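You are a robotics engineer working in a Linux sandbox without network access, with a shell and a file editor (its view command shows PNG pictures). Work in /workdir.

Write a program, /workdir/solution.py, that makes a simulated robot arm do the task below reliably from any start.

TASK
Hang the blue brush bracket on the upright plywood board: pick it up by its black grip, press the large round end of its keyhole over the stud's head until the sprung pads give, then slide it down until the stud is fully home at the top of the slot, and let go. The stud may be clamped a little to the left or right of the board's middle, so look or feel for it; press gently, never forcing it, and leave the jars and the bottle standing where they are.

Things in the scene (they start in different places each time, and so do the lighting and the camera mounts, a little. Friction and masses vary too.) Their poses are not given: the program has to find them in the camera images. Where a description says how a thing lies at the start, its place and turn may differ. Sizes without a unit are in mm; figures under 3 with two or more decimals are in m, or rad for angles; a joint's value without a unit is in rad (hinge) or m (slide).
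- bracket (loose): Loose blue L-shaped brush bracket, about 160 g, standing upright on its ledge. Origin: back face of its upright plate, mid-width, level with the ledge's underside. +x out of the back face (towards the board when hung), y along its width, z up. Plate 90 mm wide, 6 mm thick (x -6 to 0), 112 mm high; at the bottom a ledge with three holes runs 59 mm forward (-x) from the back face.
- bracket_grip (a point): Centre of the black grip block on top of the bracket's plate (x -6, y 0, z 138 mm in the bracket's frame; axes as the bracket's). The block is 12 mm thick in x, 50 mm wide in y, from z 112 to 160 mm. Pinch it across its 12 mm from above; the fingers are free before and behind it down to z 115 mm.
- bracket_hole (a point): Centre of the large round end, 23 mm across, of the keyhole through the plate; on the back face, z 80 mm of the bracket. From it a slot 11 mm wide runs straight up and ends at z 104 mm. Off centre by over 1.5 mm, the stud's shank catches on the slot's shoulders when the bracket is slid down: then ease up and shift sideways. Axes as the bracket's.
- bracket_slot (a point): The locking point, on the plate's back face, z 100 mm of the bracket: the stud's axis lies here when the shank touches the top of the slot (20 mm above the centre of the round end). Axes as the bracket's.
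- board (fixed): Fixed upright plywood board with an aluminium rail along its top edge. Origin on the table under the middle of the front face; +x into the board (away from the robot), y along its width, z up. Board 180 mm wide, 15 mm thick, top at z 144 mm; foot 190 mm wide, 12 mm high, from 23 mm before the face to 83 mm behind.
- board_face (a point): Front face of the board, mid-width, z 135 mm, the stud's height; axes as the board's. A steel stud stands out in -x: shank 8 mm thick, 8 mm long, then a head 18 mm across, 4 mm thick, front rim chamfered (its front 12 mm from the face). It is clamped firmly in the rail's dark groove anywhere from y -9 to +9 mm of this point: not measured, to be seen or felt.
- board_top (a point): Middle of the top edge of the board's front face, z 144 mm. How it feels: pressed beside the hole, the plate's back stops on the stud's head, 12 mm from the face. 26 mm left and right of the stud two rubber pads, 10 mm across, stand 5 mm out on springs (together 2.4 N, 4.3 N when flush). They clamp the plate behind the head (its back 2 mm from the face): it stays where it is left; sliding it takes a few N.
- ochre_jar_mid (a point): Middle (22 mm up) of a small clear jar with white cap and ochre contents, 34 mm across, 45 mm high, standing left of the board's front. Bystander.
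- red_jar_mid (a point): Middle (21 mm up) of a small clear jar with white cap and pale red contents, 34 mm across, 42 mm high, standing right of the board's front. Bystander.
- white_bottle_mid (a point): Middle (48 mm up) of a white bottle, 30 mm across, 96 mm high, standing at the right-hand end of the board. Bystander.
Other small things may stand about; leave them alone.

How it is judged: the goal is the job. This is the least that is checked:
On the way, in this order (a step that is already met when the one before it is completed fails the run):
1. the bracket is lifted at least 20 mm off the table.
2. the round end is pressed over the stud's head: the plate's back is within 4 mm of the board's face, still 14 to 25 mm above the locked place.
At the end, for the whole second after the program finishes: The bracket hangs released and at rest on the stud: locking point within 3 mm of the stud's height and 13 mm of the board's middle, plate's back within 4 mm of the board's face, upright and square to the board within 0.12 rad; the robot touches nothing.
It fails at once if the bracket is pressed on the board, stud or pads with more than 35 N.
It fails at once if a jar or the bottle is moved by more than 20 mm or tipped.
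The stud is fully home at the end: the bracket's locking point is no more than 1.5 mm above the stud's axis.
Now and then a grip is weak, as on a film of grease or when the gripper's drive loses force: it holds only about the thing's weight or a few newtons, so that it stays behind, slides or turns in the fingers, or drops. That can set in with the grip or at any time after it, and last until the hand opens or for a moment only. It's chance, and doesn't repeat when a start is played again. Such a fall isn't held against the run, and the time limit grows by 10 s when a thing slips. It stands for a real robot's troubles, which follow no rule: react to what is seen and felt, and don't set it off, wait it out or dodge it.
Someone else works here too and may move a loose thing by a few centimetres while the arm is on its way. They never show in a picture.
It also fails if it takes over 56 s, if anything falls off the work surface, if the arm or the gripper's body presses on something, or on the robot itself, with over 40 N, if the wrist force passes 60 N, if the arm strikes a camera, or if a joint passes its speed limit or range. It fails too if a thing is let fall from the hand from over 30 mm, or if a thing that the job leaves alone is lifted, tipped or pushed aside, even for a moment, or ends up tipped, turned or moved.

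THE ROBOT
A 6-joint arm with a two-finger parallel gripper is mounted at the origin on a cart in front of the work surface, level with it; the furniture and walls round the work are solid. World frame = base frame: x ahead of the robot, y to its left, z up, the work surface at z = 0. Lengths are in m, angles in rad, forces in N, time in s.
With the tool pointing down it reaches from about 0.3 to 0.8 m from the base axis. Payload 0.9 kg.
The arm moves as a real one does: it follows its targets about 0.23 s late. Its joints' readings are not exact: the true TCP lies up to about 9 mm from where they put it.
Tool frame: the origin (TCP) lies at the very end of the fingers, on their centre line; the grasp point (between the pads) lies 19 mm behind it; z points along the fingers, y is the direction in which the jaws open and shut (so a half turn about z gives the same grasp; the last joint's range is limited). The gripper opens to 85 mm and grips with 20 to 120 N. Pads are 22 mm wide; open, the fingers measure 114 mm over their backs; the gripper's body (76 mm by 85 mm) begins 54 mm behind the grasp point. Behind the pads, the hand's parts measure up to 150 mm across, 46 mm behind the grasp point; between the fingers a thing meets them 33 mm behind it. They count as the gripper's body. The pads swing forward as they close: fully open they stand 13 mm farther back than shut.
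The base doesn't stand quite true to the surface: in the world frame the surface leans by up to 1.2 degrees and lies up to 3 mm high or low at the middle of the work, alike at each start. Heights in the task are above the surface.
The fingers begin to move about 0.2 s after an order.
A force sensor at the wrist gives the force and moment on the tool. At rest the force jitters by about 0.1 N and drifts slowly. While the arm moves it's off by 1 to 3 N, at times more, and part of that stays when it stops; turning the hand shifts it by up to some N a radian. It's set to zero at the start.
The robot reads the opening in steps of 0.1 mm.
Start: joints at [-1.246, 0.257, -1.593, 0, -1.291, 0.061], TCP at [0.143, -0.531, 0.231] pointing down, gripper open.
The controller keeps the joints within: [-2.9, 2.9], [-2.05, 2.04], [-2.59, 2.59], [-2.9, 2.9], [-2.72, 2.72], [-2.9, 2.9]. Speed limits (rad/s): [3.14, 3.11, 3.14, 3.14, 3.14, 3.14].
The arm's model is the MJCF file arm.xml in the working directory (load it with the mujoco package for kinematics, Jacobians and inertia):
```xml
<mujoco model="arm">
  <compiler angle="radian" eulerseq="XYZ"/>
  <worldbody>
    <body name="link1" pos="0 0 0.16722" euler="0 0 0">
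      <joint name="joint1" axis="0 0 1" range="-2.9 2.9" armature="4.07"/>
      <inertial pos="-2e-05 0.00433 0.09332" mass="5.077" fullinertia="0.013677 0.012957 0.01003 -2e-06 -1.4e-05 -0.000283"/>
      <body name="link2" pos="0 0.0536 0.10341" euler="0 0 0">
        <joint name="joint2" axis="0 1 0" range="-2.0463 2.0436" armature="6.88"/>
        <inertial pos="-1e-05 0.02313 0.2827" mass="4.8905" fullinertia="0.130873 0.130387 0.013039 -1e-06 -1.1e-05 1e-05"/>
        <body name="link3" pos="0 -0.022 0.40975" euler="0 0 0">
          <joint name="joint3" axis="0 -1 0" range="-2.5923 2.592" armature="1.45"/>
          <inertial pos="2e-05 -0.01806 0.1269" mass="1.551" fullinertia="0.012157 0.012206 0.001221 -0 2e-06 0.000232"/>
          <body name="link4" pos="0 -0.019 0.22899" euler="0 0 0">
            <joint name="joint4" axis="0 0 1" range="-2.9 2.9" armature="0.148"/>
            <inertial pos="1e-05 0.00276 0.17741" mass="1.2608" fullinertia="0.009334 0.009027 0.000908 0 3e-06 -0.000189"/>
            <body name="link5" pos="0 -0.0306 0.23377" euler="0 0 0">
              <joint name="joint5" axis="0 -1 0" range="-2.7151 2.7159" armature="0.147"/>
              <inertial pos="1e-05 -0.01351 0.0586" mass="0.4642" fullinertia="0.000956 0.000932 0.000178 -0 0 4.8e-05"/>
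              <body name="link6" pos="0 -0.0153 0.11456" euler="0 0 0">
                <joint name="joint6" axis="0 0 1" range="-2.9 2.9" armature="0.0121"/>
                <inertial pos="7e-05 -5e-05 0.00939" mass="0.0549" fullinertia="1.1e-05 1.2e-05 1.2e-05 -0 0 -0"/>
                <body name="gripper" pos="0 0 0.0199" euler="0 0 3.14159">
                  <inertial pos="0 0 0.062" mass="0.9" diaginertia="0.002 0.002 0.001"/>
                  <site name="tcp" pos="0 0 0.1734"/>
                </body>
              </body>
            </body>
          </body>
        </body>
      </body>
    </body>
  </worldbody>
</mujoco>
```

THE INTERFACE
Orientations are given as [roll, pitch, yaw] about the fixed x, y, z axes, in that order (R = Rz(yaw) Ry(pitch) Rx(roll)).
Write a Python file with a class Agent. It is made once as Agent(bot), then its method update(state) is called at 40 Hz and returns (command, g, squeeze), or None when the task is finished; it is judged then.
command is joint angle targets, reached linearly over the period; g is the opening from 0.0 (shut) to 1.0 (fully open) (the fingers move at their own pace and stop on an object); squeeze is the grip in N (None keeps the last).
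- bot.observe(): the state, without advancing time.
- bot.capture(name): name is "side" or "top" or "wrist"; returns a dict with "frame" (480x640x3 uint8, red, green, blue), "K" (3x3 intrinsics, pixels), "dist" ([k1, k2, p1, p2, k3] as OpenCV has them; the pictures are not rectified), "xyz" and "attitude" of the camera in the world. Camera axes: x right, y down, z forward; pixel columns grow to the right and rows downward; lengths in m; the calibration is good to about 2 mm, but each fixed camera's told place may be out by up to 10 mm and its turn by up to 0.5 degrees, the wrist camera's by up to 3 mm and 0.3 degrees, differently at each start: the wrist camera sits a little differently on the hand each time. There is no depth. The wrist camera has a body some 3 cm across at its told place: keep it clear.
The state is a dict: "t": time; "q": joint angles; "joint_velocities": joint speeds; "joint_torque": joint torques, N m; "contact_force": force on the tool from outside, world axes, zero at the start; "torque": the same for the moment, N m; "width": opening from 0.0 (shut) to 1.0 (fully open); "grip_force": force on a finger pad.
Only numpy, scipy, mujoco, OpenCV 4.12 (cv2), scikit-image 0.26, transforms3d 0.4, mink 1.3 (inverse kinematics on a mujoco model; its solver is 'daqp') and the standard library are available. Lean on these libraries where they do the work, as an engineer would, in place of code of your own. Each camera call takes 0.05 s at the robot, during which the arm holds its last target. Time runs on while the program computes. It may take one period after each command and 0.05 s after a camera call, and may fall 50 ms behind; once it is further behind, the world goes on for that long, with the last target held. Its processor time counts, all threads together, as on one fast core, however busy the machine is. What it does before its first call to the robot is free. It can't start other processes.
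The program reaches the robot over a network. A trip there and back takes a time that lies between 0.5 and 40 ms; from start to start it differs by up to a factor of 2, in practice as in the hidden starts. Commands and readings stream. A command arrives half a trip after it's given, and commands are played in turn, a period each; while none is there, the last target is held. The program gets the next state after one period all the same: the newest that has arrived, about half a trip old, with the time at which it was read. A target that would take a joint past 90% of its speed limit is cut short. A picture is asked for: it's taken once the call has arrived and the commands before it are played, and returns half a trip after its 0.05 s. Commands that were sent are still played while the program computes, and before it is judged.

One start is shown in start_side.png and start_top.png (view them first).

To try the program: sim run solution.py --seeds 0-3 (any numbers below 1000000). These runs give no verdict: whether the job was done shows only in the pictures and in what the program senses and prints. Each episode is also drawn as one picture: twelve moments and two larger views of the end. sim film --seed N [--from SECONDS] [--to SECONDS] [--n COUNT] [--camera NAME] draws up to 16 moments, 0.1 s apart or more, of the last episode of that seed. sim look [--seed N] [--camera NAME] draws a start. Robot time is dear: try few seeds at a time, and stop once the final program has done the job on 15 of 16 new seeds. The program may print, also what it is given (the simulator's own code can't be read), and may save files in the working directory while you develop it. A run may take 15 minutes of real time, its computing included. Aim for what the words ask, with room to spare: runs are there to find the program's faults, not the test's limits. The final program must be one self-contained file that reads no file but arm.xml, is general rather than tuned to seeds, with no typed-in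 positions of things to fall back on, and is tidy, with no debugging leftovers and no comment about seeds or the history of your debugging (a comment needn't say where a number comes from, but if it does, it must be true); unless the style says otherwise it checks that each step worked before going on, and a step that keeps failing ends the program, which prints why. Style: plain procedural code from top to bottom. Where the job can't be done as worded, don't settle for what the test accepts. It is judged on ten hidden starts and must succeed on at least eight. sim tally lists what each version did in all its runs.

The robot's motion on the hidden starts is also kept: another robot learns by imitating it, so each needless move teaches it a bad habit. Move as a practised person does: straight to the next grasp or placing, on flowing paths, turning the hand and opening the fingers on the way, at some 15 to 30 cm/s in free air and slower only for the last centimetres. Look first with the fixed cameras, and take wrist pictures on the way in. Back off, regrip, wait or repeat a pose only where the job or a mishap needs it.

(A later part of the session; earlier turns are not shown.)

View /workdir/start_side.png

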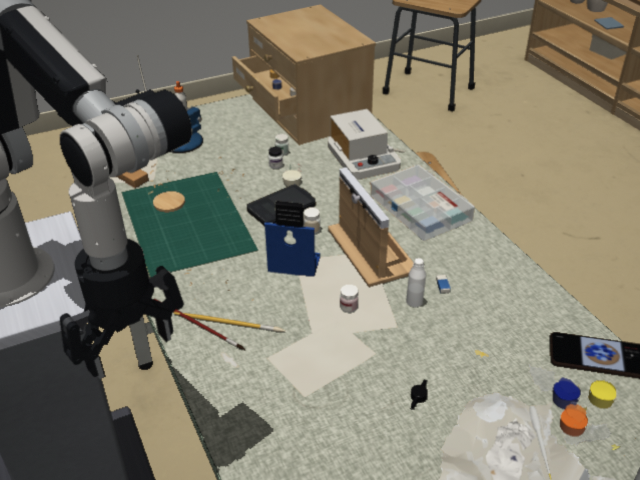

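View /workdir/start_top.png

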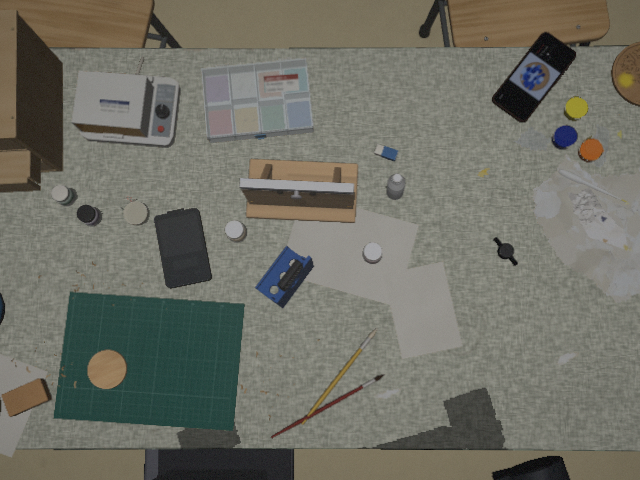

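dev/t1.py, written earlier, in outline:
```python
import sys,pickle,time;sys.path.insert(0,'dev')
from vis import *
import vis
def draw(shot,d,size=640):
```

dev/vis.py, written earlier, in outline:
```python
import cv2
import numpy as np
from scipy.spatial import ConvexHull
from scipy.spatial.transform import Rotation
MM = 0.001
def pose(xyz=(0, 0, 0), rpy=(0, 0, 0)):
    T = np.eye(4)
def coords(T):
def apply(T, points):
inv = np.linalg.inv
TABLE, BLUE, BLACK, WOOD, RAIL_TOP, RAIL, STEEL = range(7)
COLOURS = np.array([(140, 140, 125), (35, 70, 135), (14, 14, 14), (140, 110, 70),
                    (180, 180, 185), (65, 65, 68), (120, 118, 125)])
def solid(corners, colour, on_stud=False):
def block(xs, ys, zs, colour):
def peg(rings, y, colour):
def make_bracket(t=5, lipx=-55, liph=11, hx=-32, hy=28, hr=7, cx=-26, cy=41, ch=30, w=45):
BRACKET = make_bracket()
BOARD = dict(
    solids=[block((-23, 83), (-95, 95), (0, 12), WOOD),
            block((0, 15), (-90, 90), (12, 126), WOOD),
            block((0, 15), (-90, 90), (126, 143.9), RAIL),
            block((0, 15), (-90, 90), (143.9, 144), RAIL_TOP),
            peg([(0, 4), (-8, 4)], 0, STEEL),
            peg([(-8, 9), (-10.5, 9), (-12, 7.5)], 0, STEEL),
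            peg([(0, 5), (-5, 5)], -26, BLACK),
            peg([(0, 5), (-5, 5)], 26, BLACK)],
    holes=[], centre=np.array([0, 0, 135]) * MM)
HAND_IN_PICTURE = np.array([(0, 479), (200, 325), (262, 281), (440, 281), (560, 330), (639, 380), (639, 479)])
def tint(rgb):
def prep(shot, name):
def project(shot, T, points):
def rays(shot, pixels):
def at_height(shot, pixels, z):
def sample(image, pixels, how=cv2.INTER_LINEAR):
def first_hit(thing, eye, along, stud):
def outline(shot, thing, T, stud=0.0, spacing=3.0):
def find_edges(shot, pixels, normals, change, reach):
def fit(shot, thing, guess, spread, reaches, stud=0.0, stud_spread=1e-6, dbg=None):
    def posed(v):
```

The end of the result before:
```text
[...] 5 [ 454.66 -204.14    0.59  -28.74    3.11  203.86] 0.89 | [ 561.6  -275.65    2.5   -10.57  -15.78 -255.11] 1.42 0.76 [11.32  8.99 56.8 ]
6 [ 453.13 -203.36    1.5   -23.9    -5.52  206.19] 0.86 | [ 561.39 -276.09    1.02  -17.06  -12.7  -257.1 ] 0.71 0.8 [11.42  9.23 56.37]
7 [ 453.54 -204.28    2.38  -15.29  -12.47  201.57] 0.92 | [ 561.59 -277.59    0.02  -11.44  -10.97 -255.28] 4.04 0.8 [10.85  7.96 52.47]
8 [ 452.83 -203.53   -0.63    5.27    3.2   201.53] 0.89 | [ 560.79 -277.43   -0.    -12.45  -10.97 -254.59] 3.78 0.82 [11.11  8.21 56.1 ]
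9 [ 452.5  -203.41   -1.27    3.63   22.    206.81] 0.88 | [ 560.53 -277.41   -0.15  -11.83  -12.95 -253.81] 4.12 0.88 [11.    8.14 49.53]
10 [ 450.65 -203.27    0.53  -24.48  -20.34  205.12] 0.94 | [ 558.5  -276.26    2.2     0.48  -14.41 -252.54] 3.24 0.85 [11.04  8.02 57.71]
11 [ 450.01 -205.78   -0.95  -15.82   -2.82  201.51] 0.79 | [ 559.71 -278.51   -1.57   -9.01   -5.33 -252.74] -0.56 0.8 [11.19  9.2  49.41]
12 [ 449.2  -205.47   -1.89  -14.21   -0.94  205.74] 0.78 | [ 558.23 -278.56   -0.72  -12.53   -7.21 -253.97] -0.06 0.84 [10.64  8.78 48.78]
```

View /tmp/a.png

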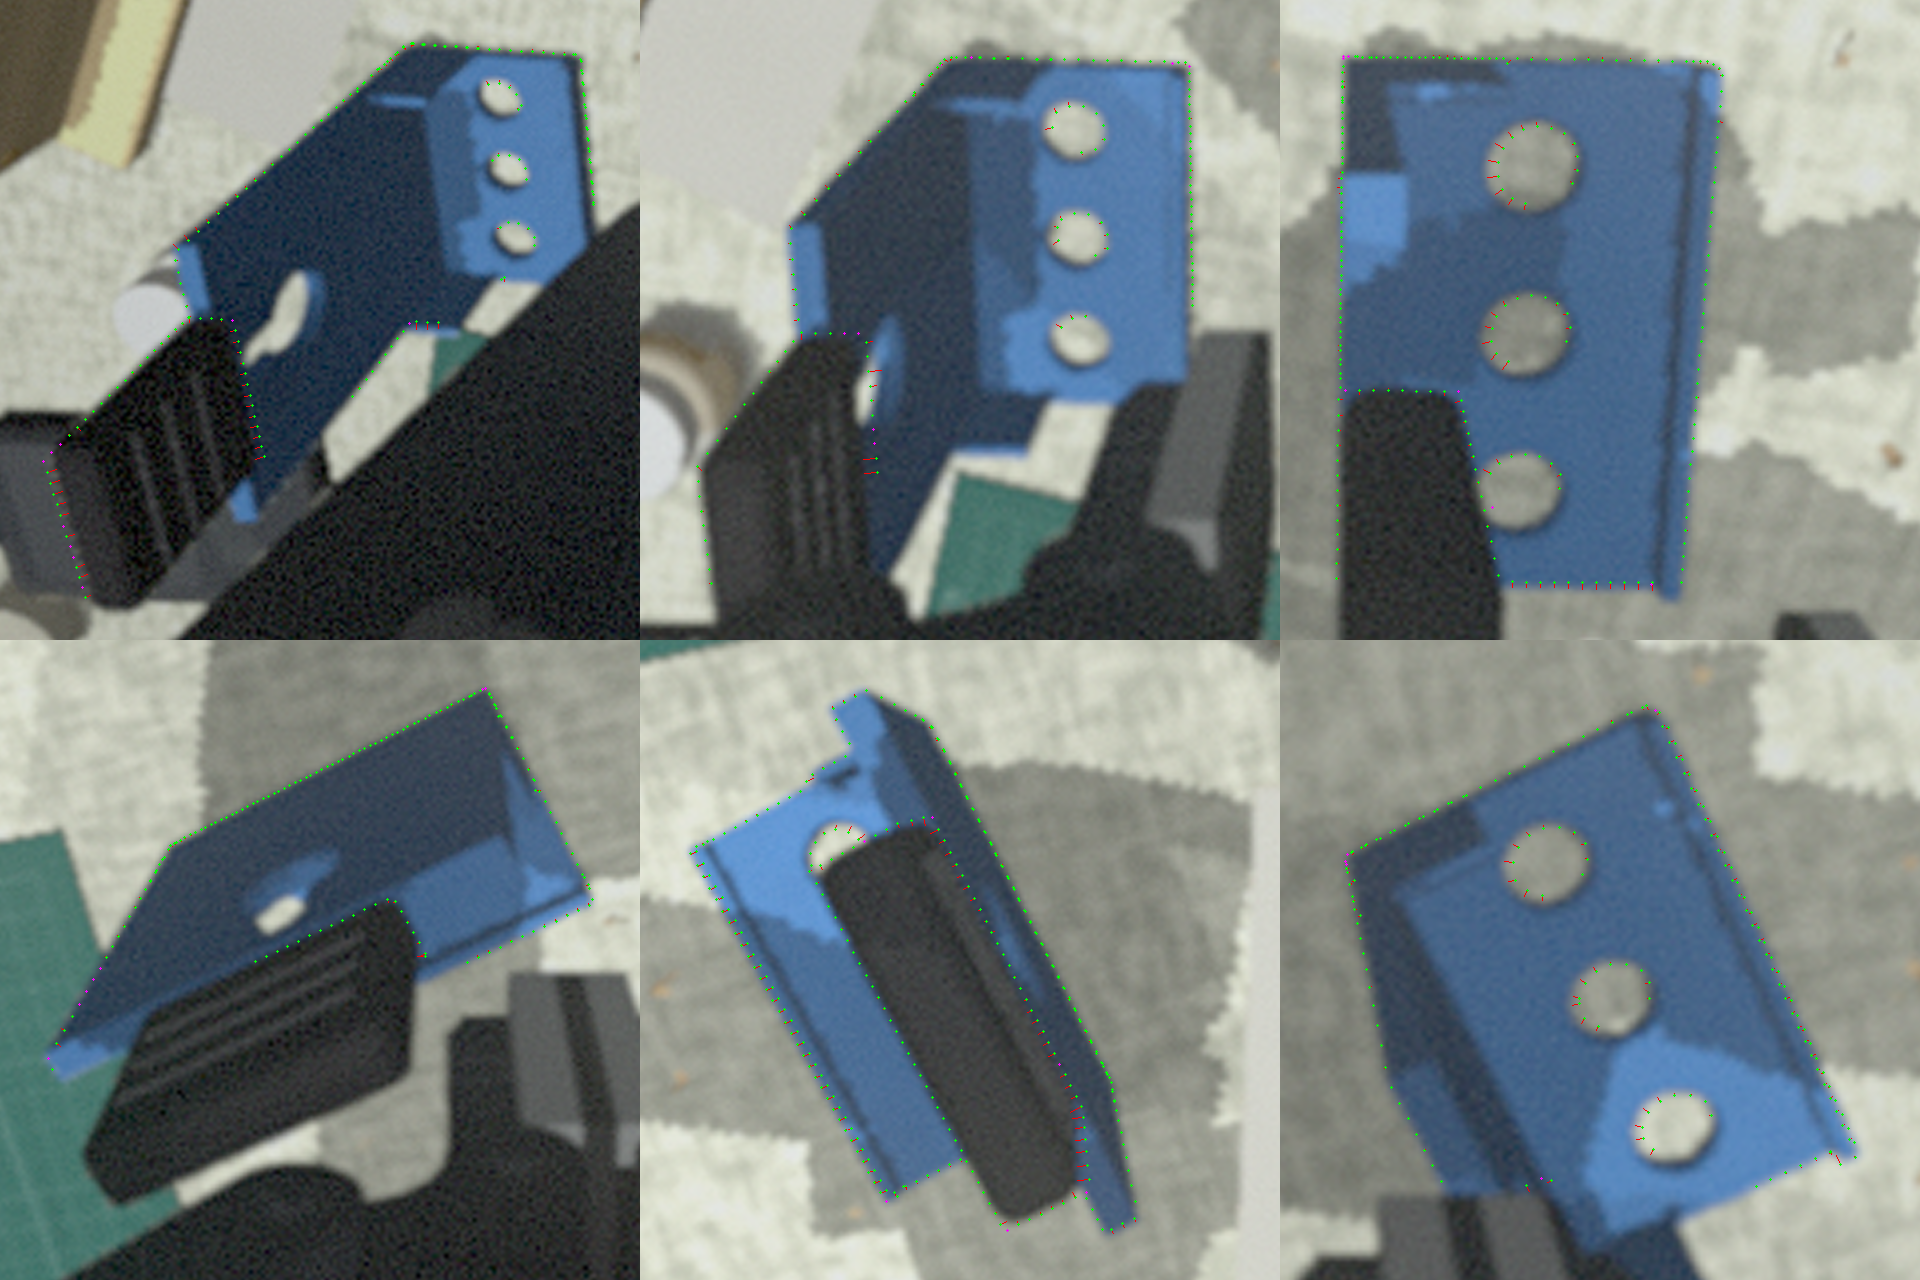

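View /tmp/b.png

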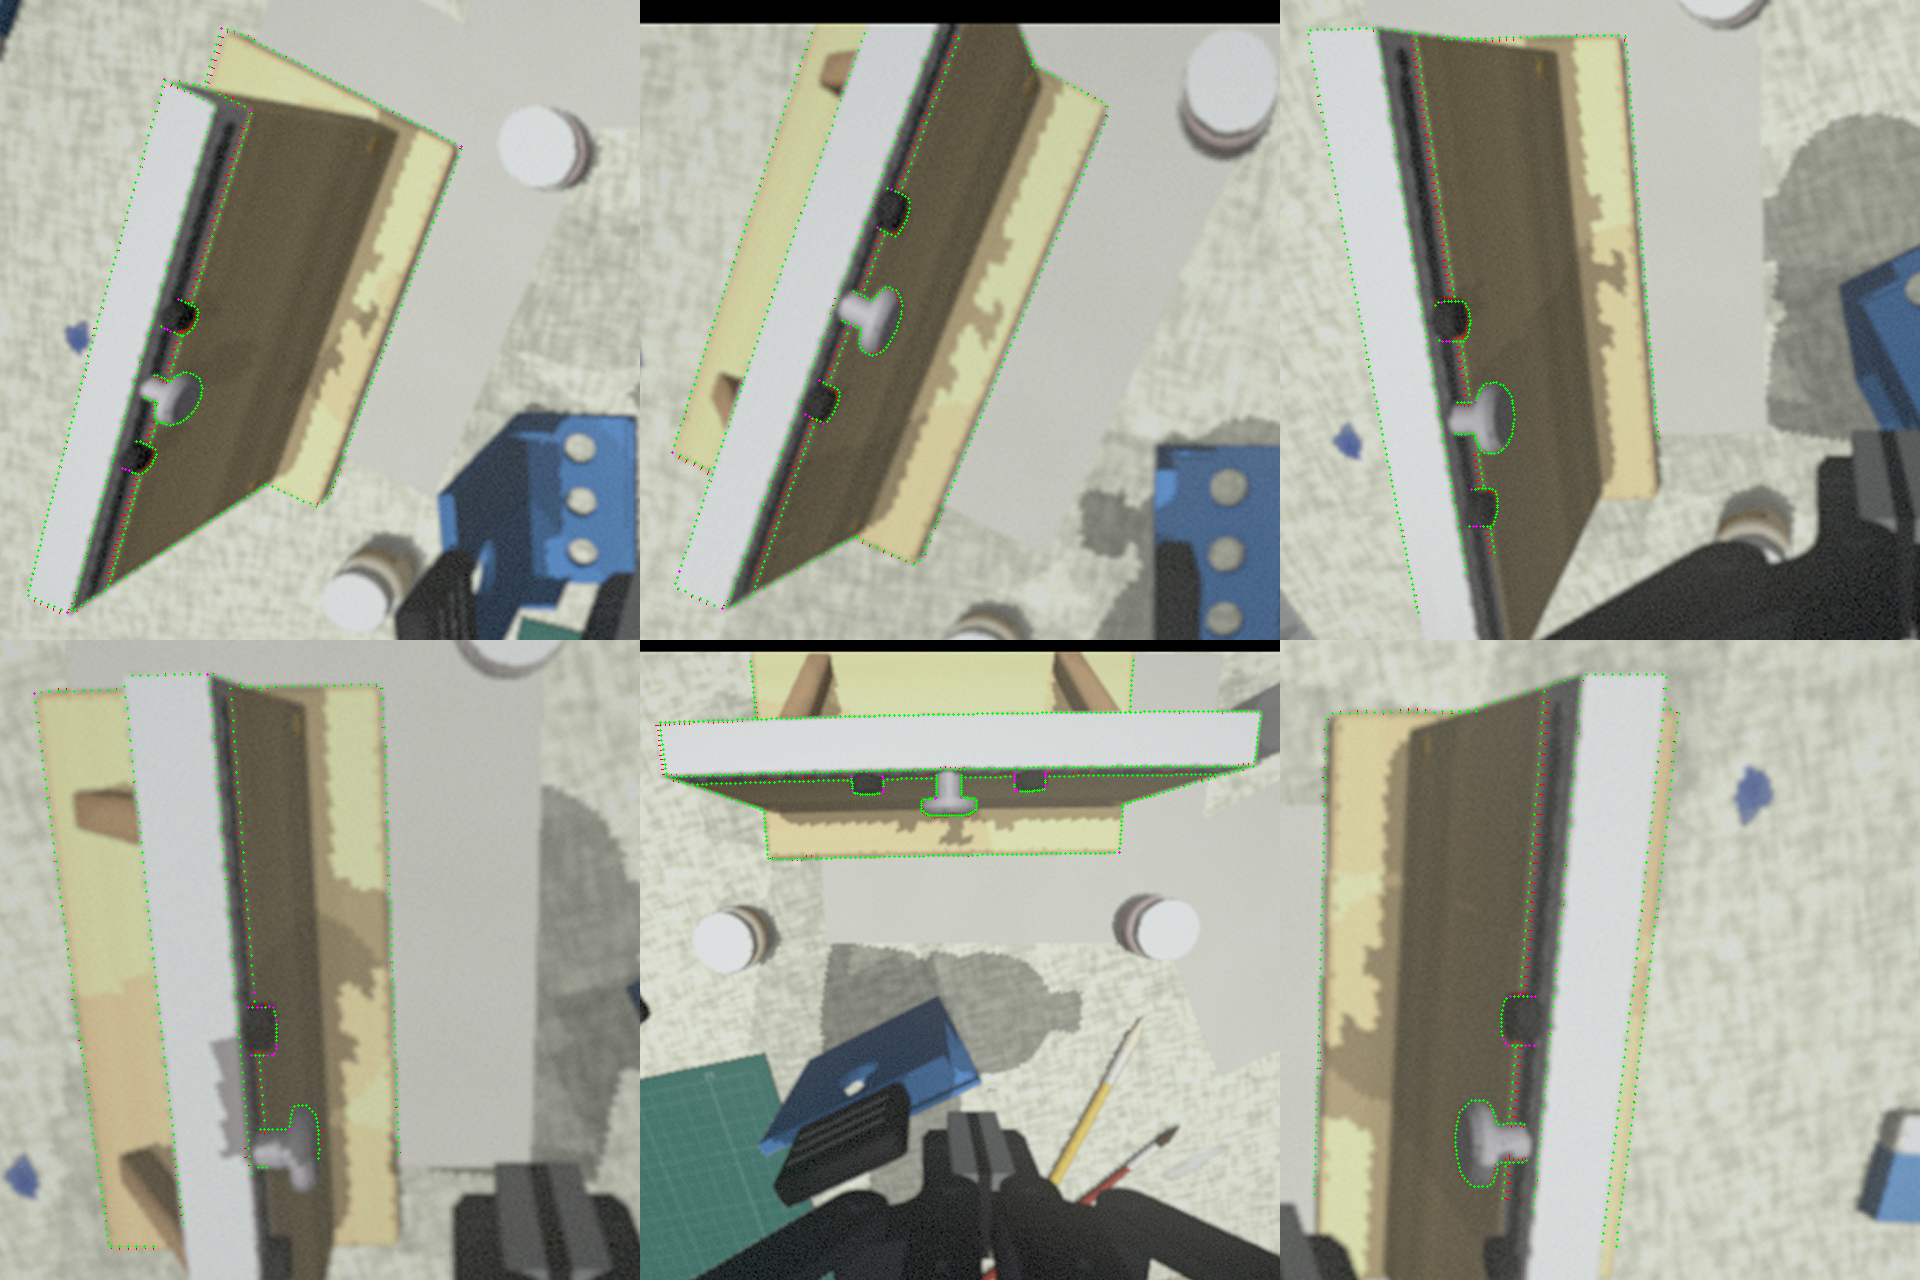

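```bash
cd /workdir; cat > dev/geo.py <<'E'
import sys,pickle,time;sys.path.insert(0,'dev')
from t1 import *
def mk_br(t,lipx,liph,hx,hy,hr,cx,ch,w,lx,gw,gt,gx):
    return dict(
        solids=[block((-6, 0), (-45, 45), (0, 112), BLUE),
                block((lx, 0), (-w, w), (0, t), BLUE),
                block((lx, lipx), (-w, w), (0, liph), BLUE),
                block((cx, 0), (41, 45), (0, ch), BLUE),
                block((cx, 0), (-45, -41), (0, ch), BLUE),
                solid([(x,y,z) for x,y,z in [(-6+a*6,b*25,112) for a in(-1,1) for b in(-1,1)]+[(-6+a*6,b*25,160-gt) for a in(-1,1) for b in(-1,1)]+[(-6+a*(6-gx),b*(25-gw),160) for a in(-1,1) for b in(-1,1)]], BLACK)],
        holes=[np.array([hx, y, t, hr]) * MM for y in (-hy, 0, hy)], centre=np.array([-6, 0, 80]) * MM)
def mk_bo(rz,rx0,rx1,rw,rt,f0,f1,fw,fh,bw,hr,pr,ch):
    return dict(solids=[block((f0, f1), (-fw, fw), (0, fh), WOOD),
            block((0, 15), (-bw, bw), (12, rz), WOOD),
            block((rx0, rx1), (-rw, rw), (rz, rt-.1), RAIL),
            block((rx0, rx1), (-rw, rw), (rt-.1, rt), RAIL_TOP),
            peg([(0, 4), (-8, 4)], 0, STEEL),
            peg([(-8, hr), (-12+ch, hr), (-12, hr-ch)], 0, STEEL),
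            peg([(0, pr), (-5, pr)], -26, BLACK),
            peg([(0, pr), (-5, pr)], 26, BLACK)],
    holes=[], centre=np.array([0, 0, 135]) * MM)
S,L=pickle.load(open('data/explore.pkl','rb'))
W=[prep(s,'wrist') for s in S if s['name']=='wrist']
sp=[.01,.01,.01,.03,.03,.1]
if sys.argv[1]=='br':
    mk=mk_br;p=dict(t=5,lipx=-56,liph=11,hx=-31,hy=28,hr=7.5,cx=-26,ch=30,w=45,lx=-59,gw=1,gt=2,gx=1);Ts=[(T,0) for T in pickle.load(open('/tmp/Ts.pkl','rb'))];ss=1e-6
else:
    mk=mk_bo;p=dict(rz=128,rx0=0,rx1=15,rw=90,rt=144,f0=-23,f1=83,fw=95,fh=12,bw=90,hr=9,pr=5,ch=1.5);ss=.006
    W=[W[i] for i in (1,2,3,7,8,9,10,11,12)]
    Ts=[fit(w,BOARD,slide_search(w,BOARD,pose([.543,-.275,0],[0,0,-.27]),.024),sp,(10,6,3,2),0,ss)[:2] for w in W]
def cost(p,upd=False):
    th=mk(**p);c=0
    for i,w in enumerate(W):
        d={};T,s,_=fit(w,th,Ts[i][0],sp,(2.5,),Ts[i][1],ss,dbg=d)
        if upd: Ts[i]=(T,s)
        c+=np.sum(d['clarity']*np.log1p((d['miss']/.4)**2))/d['clarity'].sum()
    return c/len(W)
for it in range(4):
    for k in p:
        cost(p,True);h=(1.,.6,.4,.3)[it]*(2 if k in('ch','liph','cx','rz','t') and sys.argv[1]=='br' else 1)
        vals=[p[k]+h*j for j in(-2,-1,0,1,2) if k not in('gw','gt','gx','ch','t') or p[k]+h*j>0.05]
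        p[k]=round(min(vals,key=lambda v:cost({**p,k:v})),2)
    print(cost(p),p,flush=True)
for T,s in Ts: print(coords(T)*1000,round(s*1000,2))
E
export OMP_NUM_THREADS=1 OPENBLAS_NUM_THREADS=1; python dev/geo.py br > /tmp/br.txt & python dev/geo.py bo; wait; cat /tmp/br.txt
```

```text
0.5487686691585991 {'rz': 130.0, 'rx0': 0.0, 'rx1': 15.0, 'rw': 90.0, 'rt': 144.0, 'f0': -23.0, 'f1': 82.0, 'fw': 95.0, 'fh': 13.0, 'bw': 90.0, 'hr': 9.0, 'pr': 4.0, 'ch': 1.5}
0.5542698637118649 {'rz': 130.0, 'rx0': 0.0, 'rx1': 15.0, 'rw': 90.0, 'rt': 144.0, 'f0': -23.0, 'f1': 82.0, 'fw': 95.0, 'fh': 12.4, 'bw': 90.0, 'hr': 9.0, 'pr': 4.0, 'ch': 1.5}
0.5438221417645107 {'rz': 130.0, 'rx0': 0.0, 'rx1': 15.0, 'rw': 90.0, 'rt': 144.0, 'f0': -23.0, 'f1': 82.0, 'fw': 95.0, 'fh': 12.8, 'bw': 90.0, 'hr': 9.0, 'pr': 4.4, 'ch': 1.1}
0.5456734745999376 {'rz': 130.0, 'rx0': 0.0, 'rx1': 15.0, 'rw': 90.3, 'rt': 144.0, 'f0': -23.0, 'f1': 82.0, 'fw': 95.0, 'fh': 12.8, 'bw': 90.3, 'hr': 9.0, 'pr': 4.1, 'ch': 1.1}
[ 560.69 -277.28    1.57  -13.73  -15.61 -256.07] 2.99
[ 561.36 -276.76    0.35  -15.13  -15.02 -255.8 ] 1.31
[ 561.65 -275.98    0.34  -15.61  -12.06 -257.26] 0.9
[ 561.68 -277.65   -0.05  -14.06  -11.56 -257.02] 3.66
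[ 560.95 -277.3     0.72  -13.91  -13.64 -255.04] 3.14
[ 560.5  -277.32    1.32  -14.6   -15.63 -255.11] 3.11
[ 558.51 -276.4     1.11    3.22  -13.45 -251.76] 3.66
[ 559.65 -278.56   -1.41   -6.22   -6.05 -251.04] 0.05
[ 558.27 -278.78    0.05  -11.31  -10.26 -253.52] 0.54
0.541972395052957 {'t': 3.0, 'lipx': -55.0, 'liph': 11.0, 'hx': -31.0, 'hy': 28.0, 'hr': 7.5, 'cx': -30.0, 'ch': 32.0, 'w': 45.0, 'lx': -59.0, 'gw': 3.0, 'gt': 3.0, 'gx': 3.0}
0.5042119834978442 {'t': 3.0, 'lipx': -55.6, 'liph': 11.0, 'hx': -31.0, 'hy': 28.0, 'hr': 7.5, 'cx': -30.0, 'ch': 33.2, 'w': 45.6, 'lx': -59.0, 'gw': 2.4, 'gt': 2.4, 'gx': 3.0}
0.5013908148847328 {'t': 3.0, 'lipx': -55.6, 'liph': 11.0, 'hx': -31.0, 'hy': 28.4, 'hr': 7.5, 'cx': -28.4, 'ch': 34.8, 'w': 45.6, 'lx': -59.0, 'gw': 2.4, 'gt': 2.4, 'gx': 3.0}
0.4766621377300563 {'t': 3.0, 'lipx': -55.6, 'liph': 11.0, 'hx': -31.0, 'hy': 28.1, 'hr': 7.2, 'cx': -27.2, 'ch': 34.2, 'w': 45.3, 'lx': -58.7, 'gw': 2.4, 'gt': 3.0, 'gx': 3.6}
[ 463.33 -203.51    0.62  -40.65   -1.3   166.19] 0.0
[ 463.85 -203.76    4.97  -25.85  -13.59  186.08] 0.0
[ 465.45 -202.3     2.97  -19.23   -8.54  185.  ] 0.0
[ 465.33 -201.83    2.04  -20.63   -8.91  186.44] 0.0
[ 465.43 -201.76    2.83  -23.51   -8.64  184.58] 0.0
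[ 454.66 -204.02    1.83  -24.85    4.52  203.17] 0.0
[ 453.02 -203.17    1.03  -23.85   -8.16  205.15] 0.0
[ 453.33 -204.33    3.22  -15.92  -10.69  200.79] 0.0
[ 452.89 -203.59    0.39    5.56    0.3   199.26] 0.0
[ 452.49 -203.22   -0.97   20.34   13.87  200.6 ] 0.0
[ 450.58 -203.1     0.59  -22.67  -19.94  204.56] 0.0
[ 450.17 -205.92    0.64  -16.51   -5.08  201.19] 0.0
[ 449.77 -205.73    0.97  -16.91   -4.3   204.98] 0.0
```

```bash
cd /workdir; cat > dev/geo2.py <<'E'
import sys,pickle,time;sys.path.insert(0,'dev')
src=open('dev/geo.py').read().split("S,L=")[0];exec(src)
import vis
S,L=pickle.load(open('data/explore.pkl','rb'))
W=[prep(s,'wrist') for s in S if s['name']=='wrist']
g=W[7]['frame'].astype(int)
print(g[200:204,118:160,1]); print(W[4]['frame'][190:194,315:326,2])
sp=[.01,.01,.01,.03,.03,.1]
br=mk_br(**dict(t=4,lipx=-56,liph=11,hx=-31,hy=28,hr=7.5,cx=-27,ch=34,w=45,lx=-59,gw=2.4,gt=2.5,gx=2.5))
bo=mk_bo(**dict(rz=130,rx0=0,rx1=15,rw=90,rt=144,f0=-23,f1=83,fw=95,fh=12,bw=90,hr=9,pr=5,ch=1.5))
Ts=pickle.load(open('/tmp/Ts.pkl','rb'))
idx=(1,2,3,7,8,9,10,11,12)
Us={i:fit(W[i],bo,slide_search(W[i],bo,pose([.543,-.275,0],[0,0,-.27]),.024),sp,(10,6,3,2),0,.006)[:2] for i in idx}
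fe=vis.find_edges
def run(gam=1,df=0,cx=0,cy=0,dk=0,show=False):
    def f2(shot,px,n,ch,reach):
        d,c=fe(shot,px,n,ch,reach)
        line=px[:,None]+(d[:,None]+np.arange(-2.5,2.6,.5))[...,None]*n[:,None]
        sw=(n[:,::-1]*[1,-1])[:,None]
        mix=sum(sample(shot['lin'],line+k*sw) for k in(-1,0,1))/3
        mix=mix-mix[:,-1:];ins=(mix*mix[:,:1]).sum(2)/((mix[:,:1]**2).sum(2)+1e-3)
        return d-2.5+.5*(np.clip(ins,0,1).sum(1)-.5),c
    vis.find_edges=f2
    c1=c2=0;dz=[];ss=[]
    for i in idx:
        w=dict(W[i]);w['K']=w['K']+np.array([[df,0,cx],[0,df,cy],[0,0,0]]);w['dist']=w['dist']+[dk,0,0,0,0]
        w['lin']=(255*(w['frame']/255)**gam).astype(np.float32)
        d={};T,_,_=fit(w,br,Ts[i],sp,(4,2.5,2.5),dbg=d);c1+=np.sum(d['clarity']*np.log1p((d['miss']/.4)**2))/d['clarity'].sum()
        d={};U,s,_=fit(w,bo,Us[i][0],sp,(4,2.5,2.5),Us[i][1],.006,dbg=d);c2+=np.sum(d['clarity']*np.log1p((d['miss']/.4)**2))/d['clarity'].sum()
        dz.append((inv(U)@T)[2,3]*1000);ss.append(s*1000)
    print(gam,df,cx,cy,dk,'%.3f %.3f'%(c1/9,c2/9),np.array(dz),np.array(ss))
for g in(.6,1,1.5,2.2,3): run(g)
for g in (1,2.2):
  for k in('df','cx','cy'):
    for v in(-4,4): run(g,**{k:v})
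  for v in(-.02,.02): run(g,dk=v)
E
OMP_NUM_THREADS=1 python dev/geo2.py
```

```text
[[199 201 199 200 201 205 206 204 203 203 203 205 203 206 205 205 200 204 203 207 204 205 203 205 204 203 204 203 206 201 174 118  70  64  62  63  56  37  24  27  23  35]
 [198 202 197 198 206 204 204 205 204 202 205 205 205 206 203 204 204 208 207 204 204 205 206 206 205 204 205 205 207 205 183 128  74  62  65  66  62  43  27  26  26  33]
 [196 194 194 194 201 204 203 205 203 204 205 206 205 205 207 204 205 204 206 204 202 203 206 205 205 204 205 205 207 205 187 138  82  62  63  64  61  51  29  21  26  29]
 [192 191 191 193 201 205 203 205 204 205 205 205 204 202 207 202 206 205 206 205 203 206 205 204 205 207 206 205 207 207 191 147  87  60  63  63  65  49  36  14  14  29]]
[[154 136 115 107  90  69  61  62  62  59  65]
 [157 134 107  90  82  88  98 101  98 100  99]
 [161 138 107  87 102 124 137 149 147 147 150]
 [168 143 108  94 112 148 170 174 173 174 172]]
0.6 0 0 0 0 0.580 0.643 [4.35 4.68 3.19 4.93 2.04 0.08 0.21 2.09 3.01] [ 3.08  0.7   0.68  4.11  3.97  4.11  3.56 -0.   -0.19]
1 0 0 0 0 0.586 0.637 [4.69 5.29 3.76 5.48 2.75 1.14 1.07 3.11 3.38] [ 2.85  0.76  0.58  4.05  3.84  4.17  3.79 -0.21 -0.2 ]
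1.5 0 0 0 0 0.614 0.689 [5.23 6.56 4.55 6.29 3.68 2.45 1.78 4.12 3.87] [ 2.53  0.68  0.54  3.96  3.72  4.32  4.   -0.4  -0.34]
2.2 0 0 0 0 0.671 0.810 [6.17 8.23 5.7  7.35 4.97 4.14 3.42 5.14 4.26] [ 2.29  0.72  0.65  3.87  3.5   4.59  4.43 -0.62  0.07]
3 0 0 0 0 0.721 0.957 [ 6.71 10.11  6.93  8.53  6.09  5.94  4.98  6.02  4.41] [ 2.09  0.84  0.79  3.77  3.3   4.84  4.61 -0.63  0.47]
1 -4 0 0 0 0.590 0.663 [5.95 6.59 5.54 7.57 4.03 2.36 1.97 4.06 3.16] [ 2.59  0.84  0.26  4.18  3.47  3.85  2.64 -0.3   0.11]
1 4 0 0 0 0.590 0.651 [ 3.54  4.1   2.12  3.49  1.44  0.18 -0.52  1.95  3.66] [ 2.96  0.55  0.65  3.92  4.19  4.48  4.17 -0.09 -0.63]
1 0 -4 0 0 0.597 0.633 [ 3.73  3.24  1.94  3.61  0.1  -1.37  1.73  5.35  5.75] [ 2.69  1.04  0.92  3.65  3.34  3.9   3.43 -0.66 -0.76]
1 0 4 0 0 0.583 0.656 [5.63 7.58 5.74 7.95 5.41 4.05 0.25 0.92 1.07] [2.95 0.2  0.09 4.43 4.33 4.52 4.23 0.17 0.24]
1 0 0 -4 0 0.593 0.639 [ 4.35  4.58  3.53  5.77  2.99  1.33 -1.17  3.76  3.96] [ 2.93  1.02  0.61  4.31  3.99  4.35  2.66 -0.53 -0.65]
1 0 0 4 0 0.586 0.652 [5.06 6.05 4.04 5.19 2.4  1.33 2.51 2.41 2.85] [2.68 0.41 0.43 3.72 3.68 3.99 4.13 0.08 0.05]
1 0 0 0 -0.02 0.595 0.643 [ 0.78  2.    0.33  3.34  2.3   1.71 -1.72 -0.35  2.42] [2.44 1.69 2.15 3.18 3.35 3.96 2.6  0.94 0.32]
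1 0 0 0 0.02 0.584 0.727 [7.5  8.51 7.05 7.86 3.07 0.52 2.79 6.14 4.28] [ 2.93 -0.46 -1.09  4.74  4.24  4.38  3.72 -1.08 -0.77]
2.2 -4 0 0 0 0.673 0.839 [6.83 9.45 7.22 9.51 6.28 5.32 4.55 6.13 3.86] [ 1.98  0.74  0.37  3.99  3.15  4.23  3.06 -0.71  0.71]
2.2 4 0 0 0 0.656 0.805 [4.35 7.03 4.29 5.38 3.77 2.93 1.32 4.28 4.65] [ 2.4   0.51  0.57  3.76  3.89  4.86  4.68 -0.42 -0.13]
2.2 0 -4 0 0 0.671 0.793 [4.72 6.15 3.79 5.26 2.33 1.27 3.97 7.5  6.57] [ 2.11  1.05  0.99  3.47  3.03  4.27  4.03 -1.24 -0.37]
2.2 0 4 0 0 0.663 0.820 [ 6.41 10.67  7.52  9.49  7.81  6.93  2.93  2.89  1.86] [ 2.31  0.05  0.29  4.29  4.04  4.98  4.83 -0.01  0.83]
2.2 0 0 -4 0 0.662 0.808 [5.32 7.32 5.25 7.58 5.27 4.54 1.29 5.79 4.85] [ 2.36  1.1   0.66  4.16  3.65  4.77  3.21 -0.81 -0.78]
2.2 0 0 4 0 0.668 0.820 [5.84 9.06 5.98 7.39 4.68 3.96 4.67 4.39 3.66] [ 2.1   0.4   0.74  3.55  3.36  4.44  4.65 -0.32  0.37]
2.2 0 0 0 -0.02 0.669 0.801 [1.92 4.92 2.43 5.16 4.5  4.79 0.21 1.77 3.28] [1.76 1.8  2.17 3.07 3.05 4.31 2.81 0.74 0.75]
2.2 0 0 0 0.02 0.666 0.891 [ 8.83 11.61  8.84  9.41  5.35  3.39  5.02  7.96  5.14] [ 2.41 -0.84 -0.89  4.63  3.97  4.81  4.1  -1.48 -0.46]
```

```bash
cd /workdir; cat > dev/cal.py <<'E'
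import sys,pickle;sys.path.insert(0,'dev')
from vis import *
from scipy.optimize import least_squares
S,L=pickle.load(open('data/explore.pkl','rb'))
W=[prep(s,'wrist') for s in S if s['name']=='wrist']
sift=cv2.SIFT_create(contrastThreshold=.01);F=[sift.detectAndCompute(cv2.cvtColor(w['frame'],7),w['clear']) for w in W]
K=W[0]['K'];P=[]
def und(p,v): 
    k=K.copy();k[:2,2]+=v[1:3]
    return cv2.undistortPoints(p[:,None],k,np.array([v[0],0,0,0,0]),P=k)[:,0]
for i in range(13):
  for j in range(i+1,13):
    m=[a for a,b in cv2.BFMatcher().knnMatch(F[i][1],F[j][1],2) if a.distance<.7*b.distance]
    if len(m)<80: continue
    a=np.array([F[i][0][x.queryIdx].pt for x in m])-.25;b=np.array([F[j][0][x.trainIdx].pt for x in m])-.25
    H,ok=cv2.findHomography(und(a,[-.03,0,0]),und(b,[-.03,0,0]),cv2.RANSAC,2.);ok=ok[:,0]>0
    if ok.sum()>80 and np.median(abs(a-b))>10: P.append((a[ok],b[ok]))
print(len(P),sum(len(a) for a,b in P))
def r(v):
    o=[]
    for a,b in P:
        a,b=und(a,v),und(b,v);H,_=cv2.findHomography(a,b,0);o.append((cv2.perspectiveTransform(a[:,None],H)[:,0]-b).ravel())
    return np.concatenate(o)
for k in(-.06,-.05,-.04,-.035,-.03,-.025,-.02,-.01): print(k,np.mean(abs(r([k,0,0]))))
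o=least_squares(r,[-.03,1,1],loss='soft_l1',f_scale=.3,diff_step=[.03,1,1],x_scale=[.01,3,3]);print(o.x)
E
python dev/cal.py
```

```text
74 48581
-0.06 0.4151643752772295
-0.05 0.31118135159993754
-0.04 0.2351775672951513
-0.035 0.21116950936580633
-0.03 0.20188685057275238
-0.025 0.2092461485878366
-0.02 0.2273089362170305
-0.01 0.2770534399914116
[-0.0300434   0.15698932 -2.31203459]
```

```bash
cd /workdir; cat > dev/ba.py <<'E'
import sys,pickle;sys.path.insert(0,'dev')
from vis import *
from scipy.optimize import least_squares
np.set_printoptions(precision=2,suppress=True,linewidth=200)
S,L=pickle.load(open('data/explore.pkl','rb'))
W=[prep(s,'wrist') for s in S if s['name']=='wrist']
sift=cv2.SIFT_create(contrastThreshold=.01);F=[sift.detectAndCompute(cv2.cvtColor(w['frame'],7),w['clear']) for w in W]
K=W[0]['K'];P=[]
und=lambda p:cv2.undistortPoints(p[:,None],K,W[0]['dist'])[:,0]
for i in range(13):
  for j in range(i+1,13):
    m=[a for a,b in cv2.BFMatcher().knnMatch(F[i][1],F[j][1],2) if a.distance<.7*b.distance]
    if len(m)<40: continue
    a=und(np.array([F[i][0][x.queryIdx].pt for x in m])-.25);b=und(np.array([F[j][0][x.trainIdx].pt for x in m])-.25)
    H,ok=cv2.findHomography(a,b,cv2.RANSAC,.8/345);ok=ok[:,0]>0
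    if ok.sum()>40: k=np.random.permutation(ok.sum())[:200];P.append((i,j,np.c_[a[ok],np.ones(ok.sum())][k],b[ok][k]))
def cams(v): return [pose([.5,-.25,0])@pose(v[-3:]*[0,0,1],[v[-3],v[-2],0])@pose([-.5,.25,0])@w['pose']@pose(v[6*i:6*i+3],v[6*i+3:6*i+6]) for i,w in enumerate(W)]
def r(v):
    C=cams(v);o=[v[:-3]/np.tile([.003]*3+[.01]*3,13)*.3]
    for i,j,a,b in P:
        d=a@C[i][:3,:3].T;X=C[i][:3,3]-d*C[i][2,3]/d[:,2:];c=apply(inv(C[j]),X);o.append(((c[:,:2]/c[:,2:]-b)*345).ravel())
    return np.concatenate(o)
o=least_squares(r,np.zeros(81),loss='soft_l1',f_scale=.3,x_scale=.001,max_nfev=40);print(np.mean(abs(o.fun)));print(o.x[:-3].reshape(-1,6)*1000,o.x[-3:]*1000)
pickle.dump(cams(o.x),open('/tmp/cams.pkl','wb'))
E
python dev/ba.py
cat > dev/geo3.py <<'E'
import sys,pickle,time;sys.path.insert(0,'dev')
src=open('dev/geo.py').read().split("S,L=")[0];exec(src)
S,L=pickle.load(open('data/explore.pkl','rb'))
W=[prep(s,'wrist') for s in S if s['name']=='wrist']
for w,C in zip(W,pickle.load(open('/tmp/cams.pkl','rb'))): w['pose']=C;w['xyz']=C[:3,3]
sp=[.01,.01,.01,.03,.03,.1]
br=mk_br(**dict(t=4,lipx=-56,liph=11,hx=-31,hy=28,hr=7.5,cx=-27,ch=34,w=45,lx=-59,gw=2.4,gt=2.5,gx=2.5))
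bo=mk_bo(**dict(rz=130,rx0=0,rx1=15,rw=90,rt=144,f0=-23,f1=83,fw=95,fh=12,bw=90,hr=9,pr=5,ch=1.5))
for w in W:
    T,_,q=fit(w,br,slide_search(w,br,pose([.4524,-.1992,0],[0,0,.2]),.02),sp,(8,4,2,2))
    U,s,r=fit(w,bo,slide_search(w,bo,pose([.543,-.275,0],[0,0,-.27]),.024),sp,(10,6,3,2,2),0,.006)
    print(coords(T@pose([0,0,.08]))*1000,'|',coords(U)*1000,round(s*1000,2),apply(U,np.array([0,s,.135]))*1000)
E
python dev/geo3.py
```

```text
0.17313407155849095
[[-0.63 -0.43  0.3  -1.35 -4.53 -1.98]
 [ 0.04 -0.06  0.28 -0.62 -1.2  -0.91]
 [ 0.37  0.01  0.28  0.77  1.57 -0.17]
 [ 0.6  -0.17  0.1   1.12  1.35  0.38]
 [ 0.68 -0.34 -0.11  1.38  1.43  0.84]
 [ 0.69 -0.38 -0.11  1.27  1.41  0.83]
 [ 0.59 -0.16  0.12  1.14  1.36  0.35]
 [ 0.57  0.07 -0.05  0.11  1.08  0.27]
 [ 0.6   0.14 -0.19  0.18  0.98  0.13]
 [ 0.52  0.19 -0.26  0.22  1.15  0.14]
 [ 0.29 -0.91 -0.37  0.61  0.24 -0.12]
 [ 1.2  -1.04 -0.48  1.83  1.12  0.21]
 [ 1.2  -0.95 -0.7   1.84  1.17  0.1 ]] [13.03 11.72 -3.89]
[ 465.55 -200.64   78.57  -23.08   -0.12  168.24] | [ 561.39 -276.53   -1.08  -15.71   -2.52 -257.3 ] 0.0 [ 561.6 -274.4  133.9]
[ 463.87 -202.4    81.04  -11.43   -6.17  187.72] | [ 560.83 -276.97   -2.63   -1.22   -3.52 -254.72] 3.13 [ 561.2  -273.66  132.37]
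[ 464.71 -202.35   79.49   -6.93    1.4   184.07] | [ 560.07 -277.18   -5.25  -11.82    4.06 -256.73] 0.85 [ 561.22 -274.95  129.73]
[ 464.53 -202.11   79.13   -8.22    1.51  184.91] | [ 560.52 -276.66   -4.05   -6.28    2.07 -256.79] 1.01 [ 561.26 -274.94  130.94]
[ 464.54 -201.62   78.41  -12.89    3.16  187.08] | [ 560.65 -276.71   -2.48   -2.76   -0.51 -255.55] 1.49 [ 561.05 -274.89  132.52]
[ 454.57 -203.67   77.91  -14.2    13.35  203.37] | [ 560.63 -276.73   -2.49   -2.5    -0.46 -255.37] 1.54 [ 561.05 -274.9   132.5 ]
[ 452.01 -202.8    76.99  -14.01    1.61  205.37] | [ 560.47 -276.78   -4.06   -9.2     2.1  -257.79] 0.69 [ 561.23 -274.99  130.93]
[ 452.46 -204.24   80.13    0.86   -1.44  201.64] | [ 560.63 -277.35   -4.57   -2.62    3.49 -256.18] 3.76 [ 562.13 -273.5   130.42]
[ 453.83 -204.6    77.47   19.27   19.16  200.76] | [ 559.94 -277.18   -4.96   -3.01    4.79 -254.37] 3.88 [ 561.65 -273.2   130.03]
[ 453.81 -205.15   76.38   31.04   20.56  198.78] | [ 559.44 -277.04   -4.1    -2.44    2.9  -254.31] 3.77 [ 560.85 -273.17  130.89]
[ 450.65 -203.38   77.97   -9.76  -11.9   205.05] | [ 559.52 -277.     -2.86   11.21   -0.11 -252.06] 3.48 [ 559.99 -275.1   132.17]
[ 452.29 -204.55   77.17    1.1     1.39  200.9 ] | [ 561.5  -277.08   -5.69    4.45    6.29 -251.4 ] -0.07 [ 562.16 -277.93  129.31]
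[ 452.   -204.43   78.28   -0.58    3.55  204.53] | [ 560.21 -277.33   -5.33   -1.16    6.38 -253.7 ] -0.08 [ 561.06 -277.47  129.67]
```

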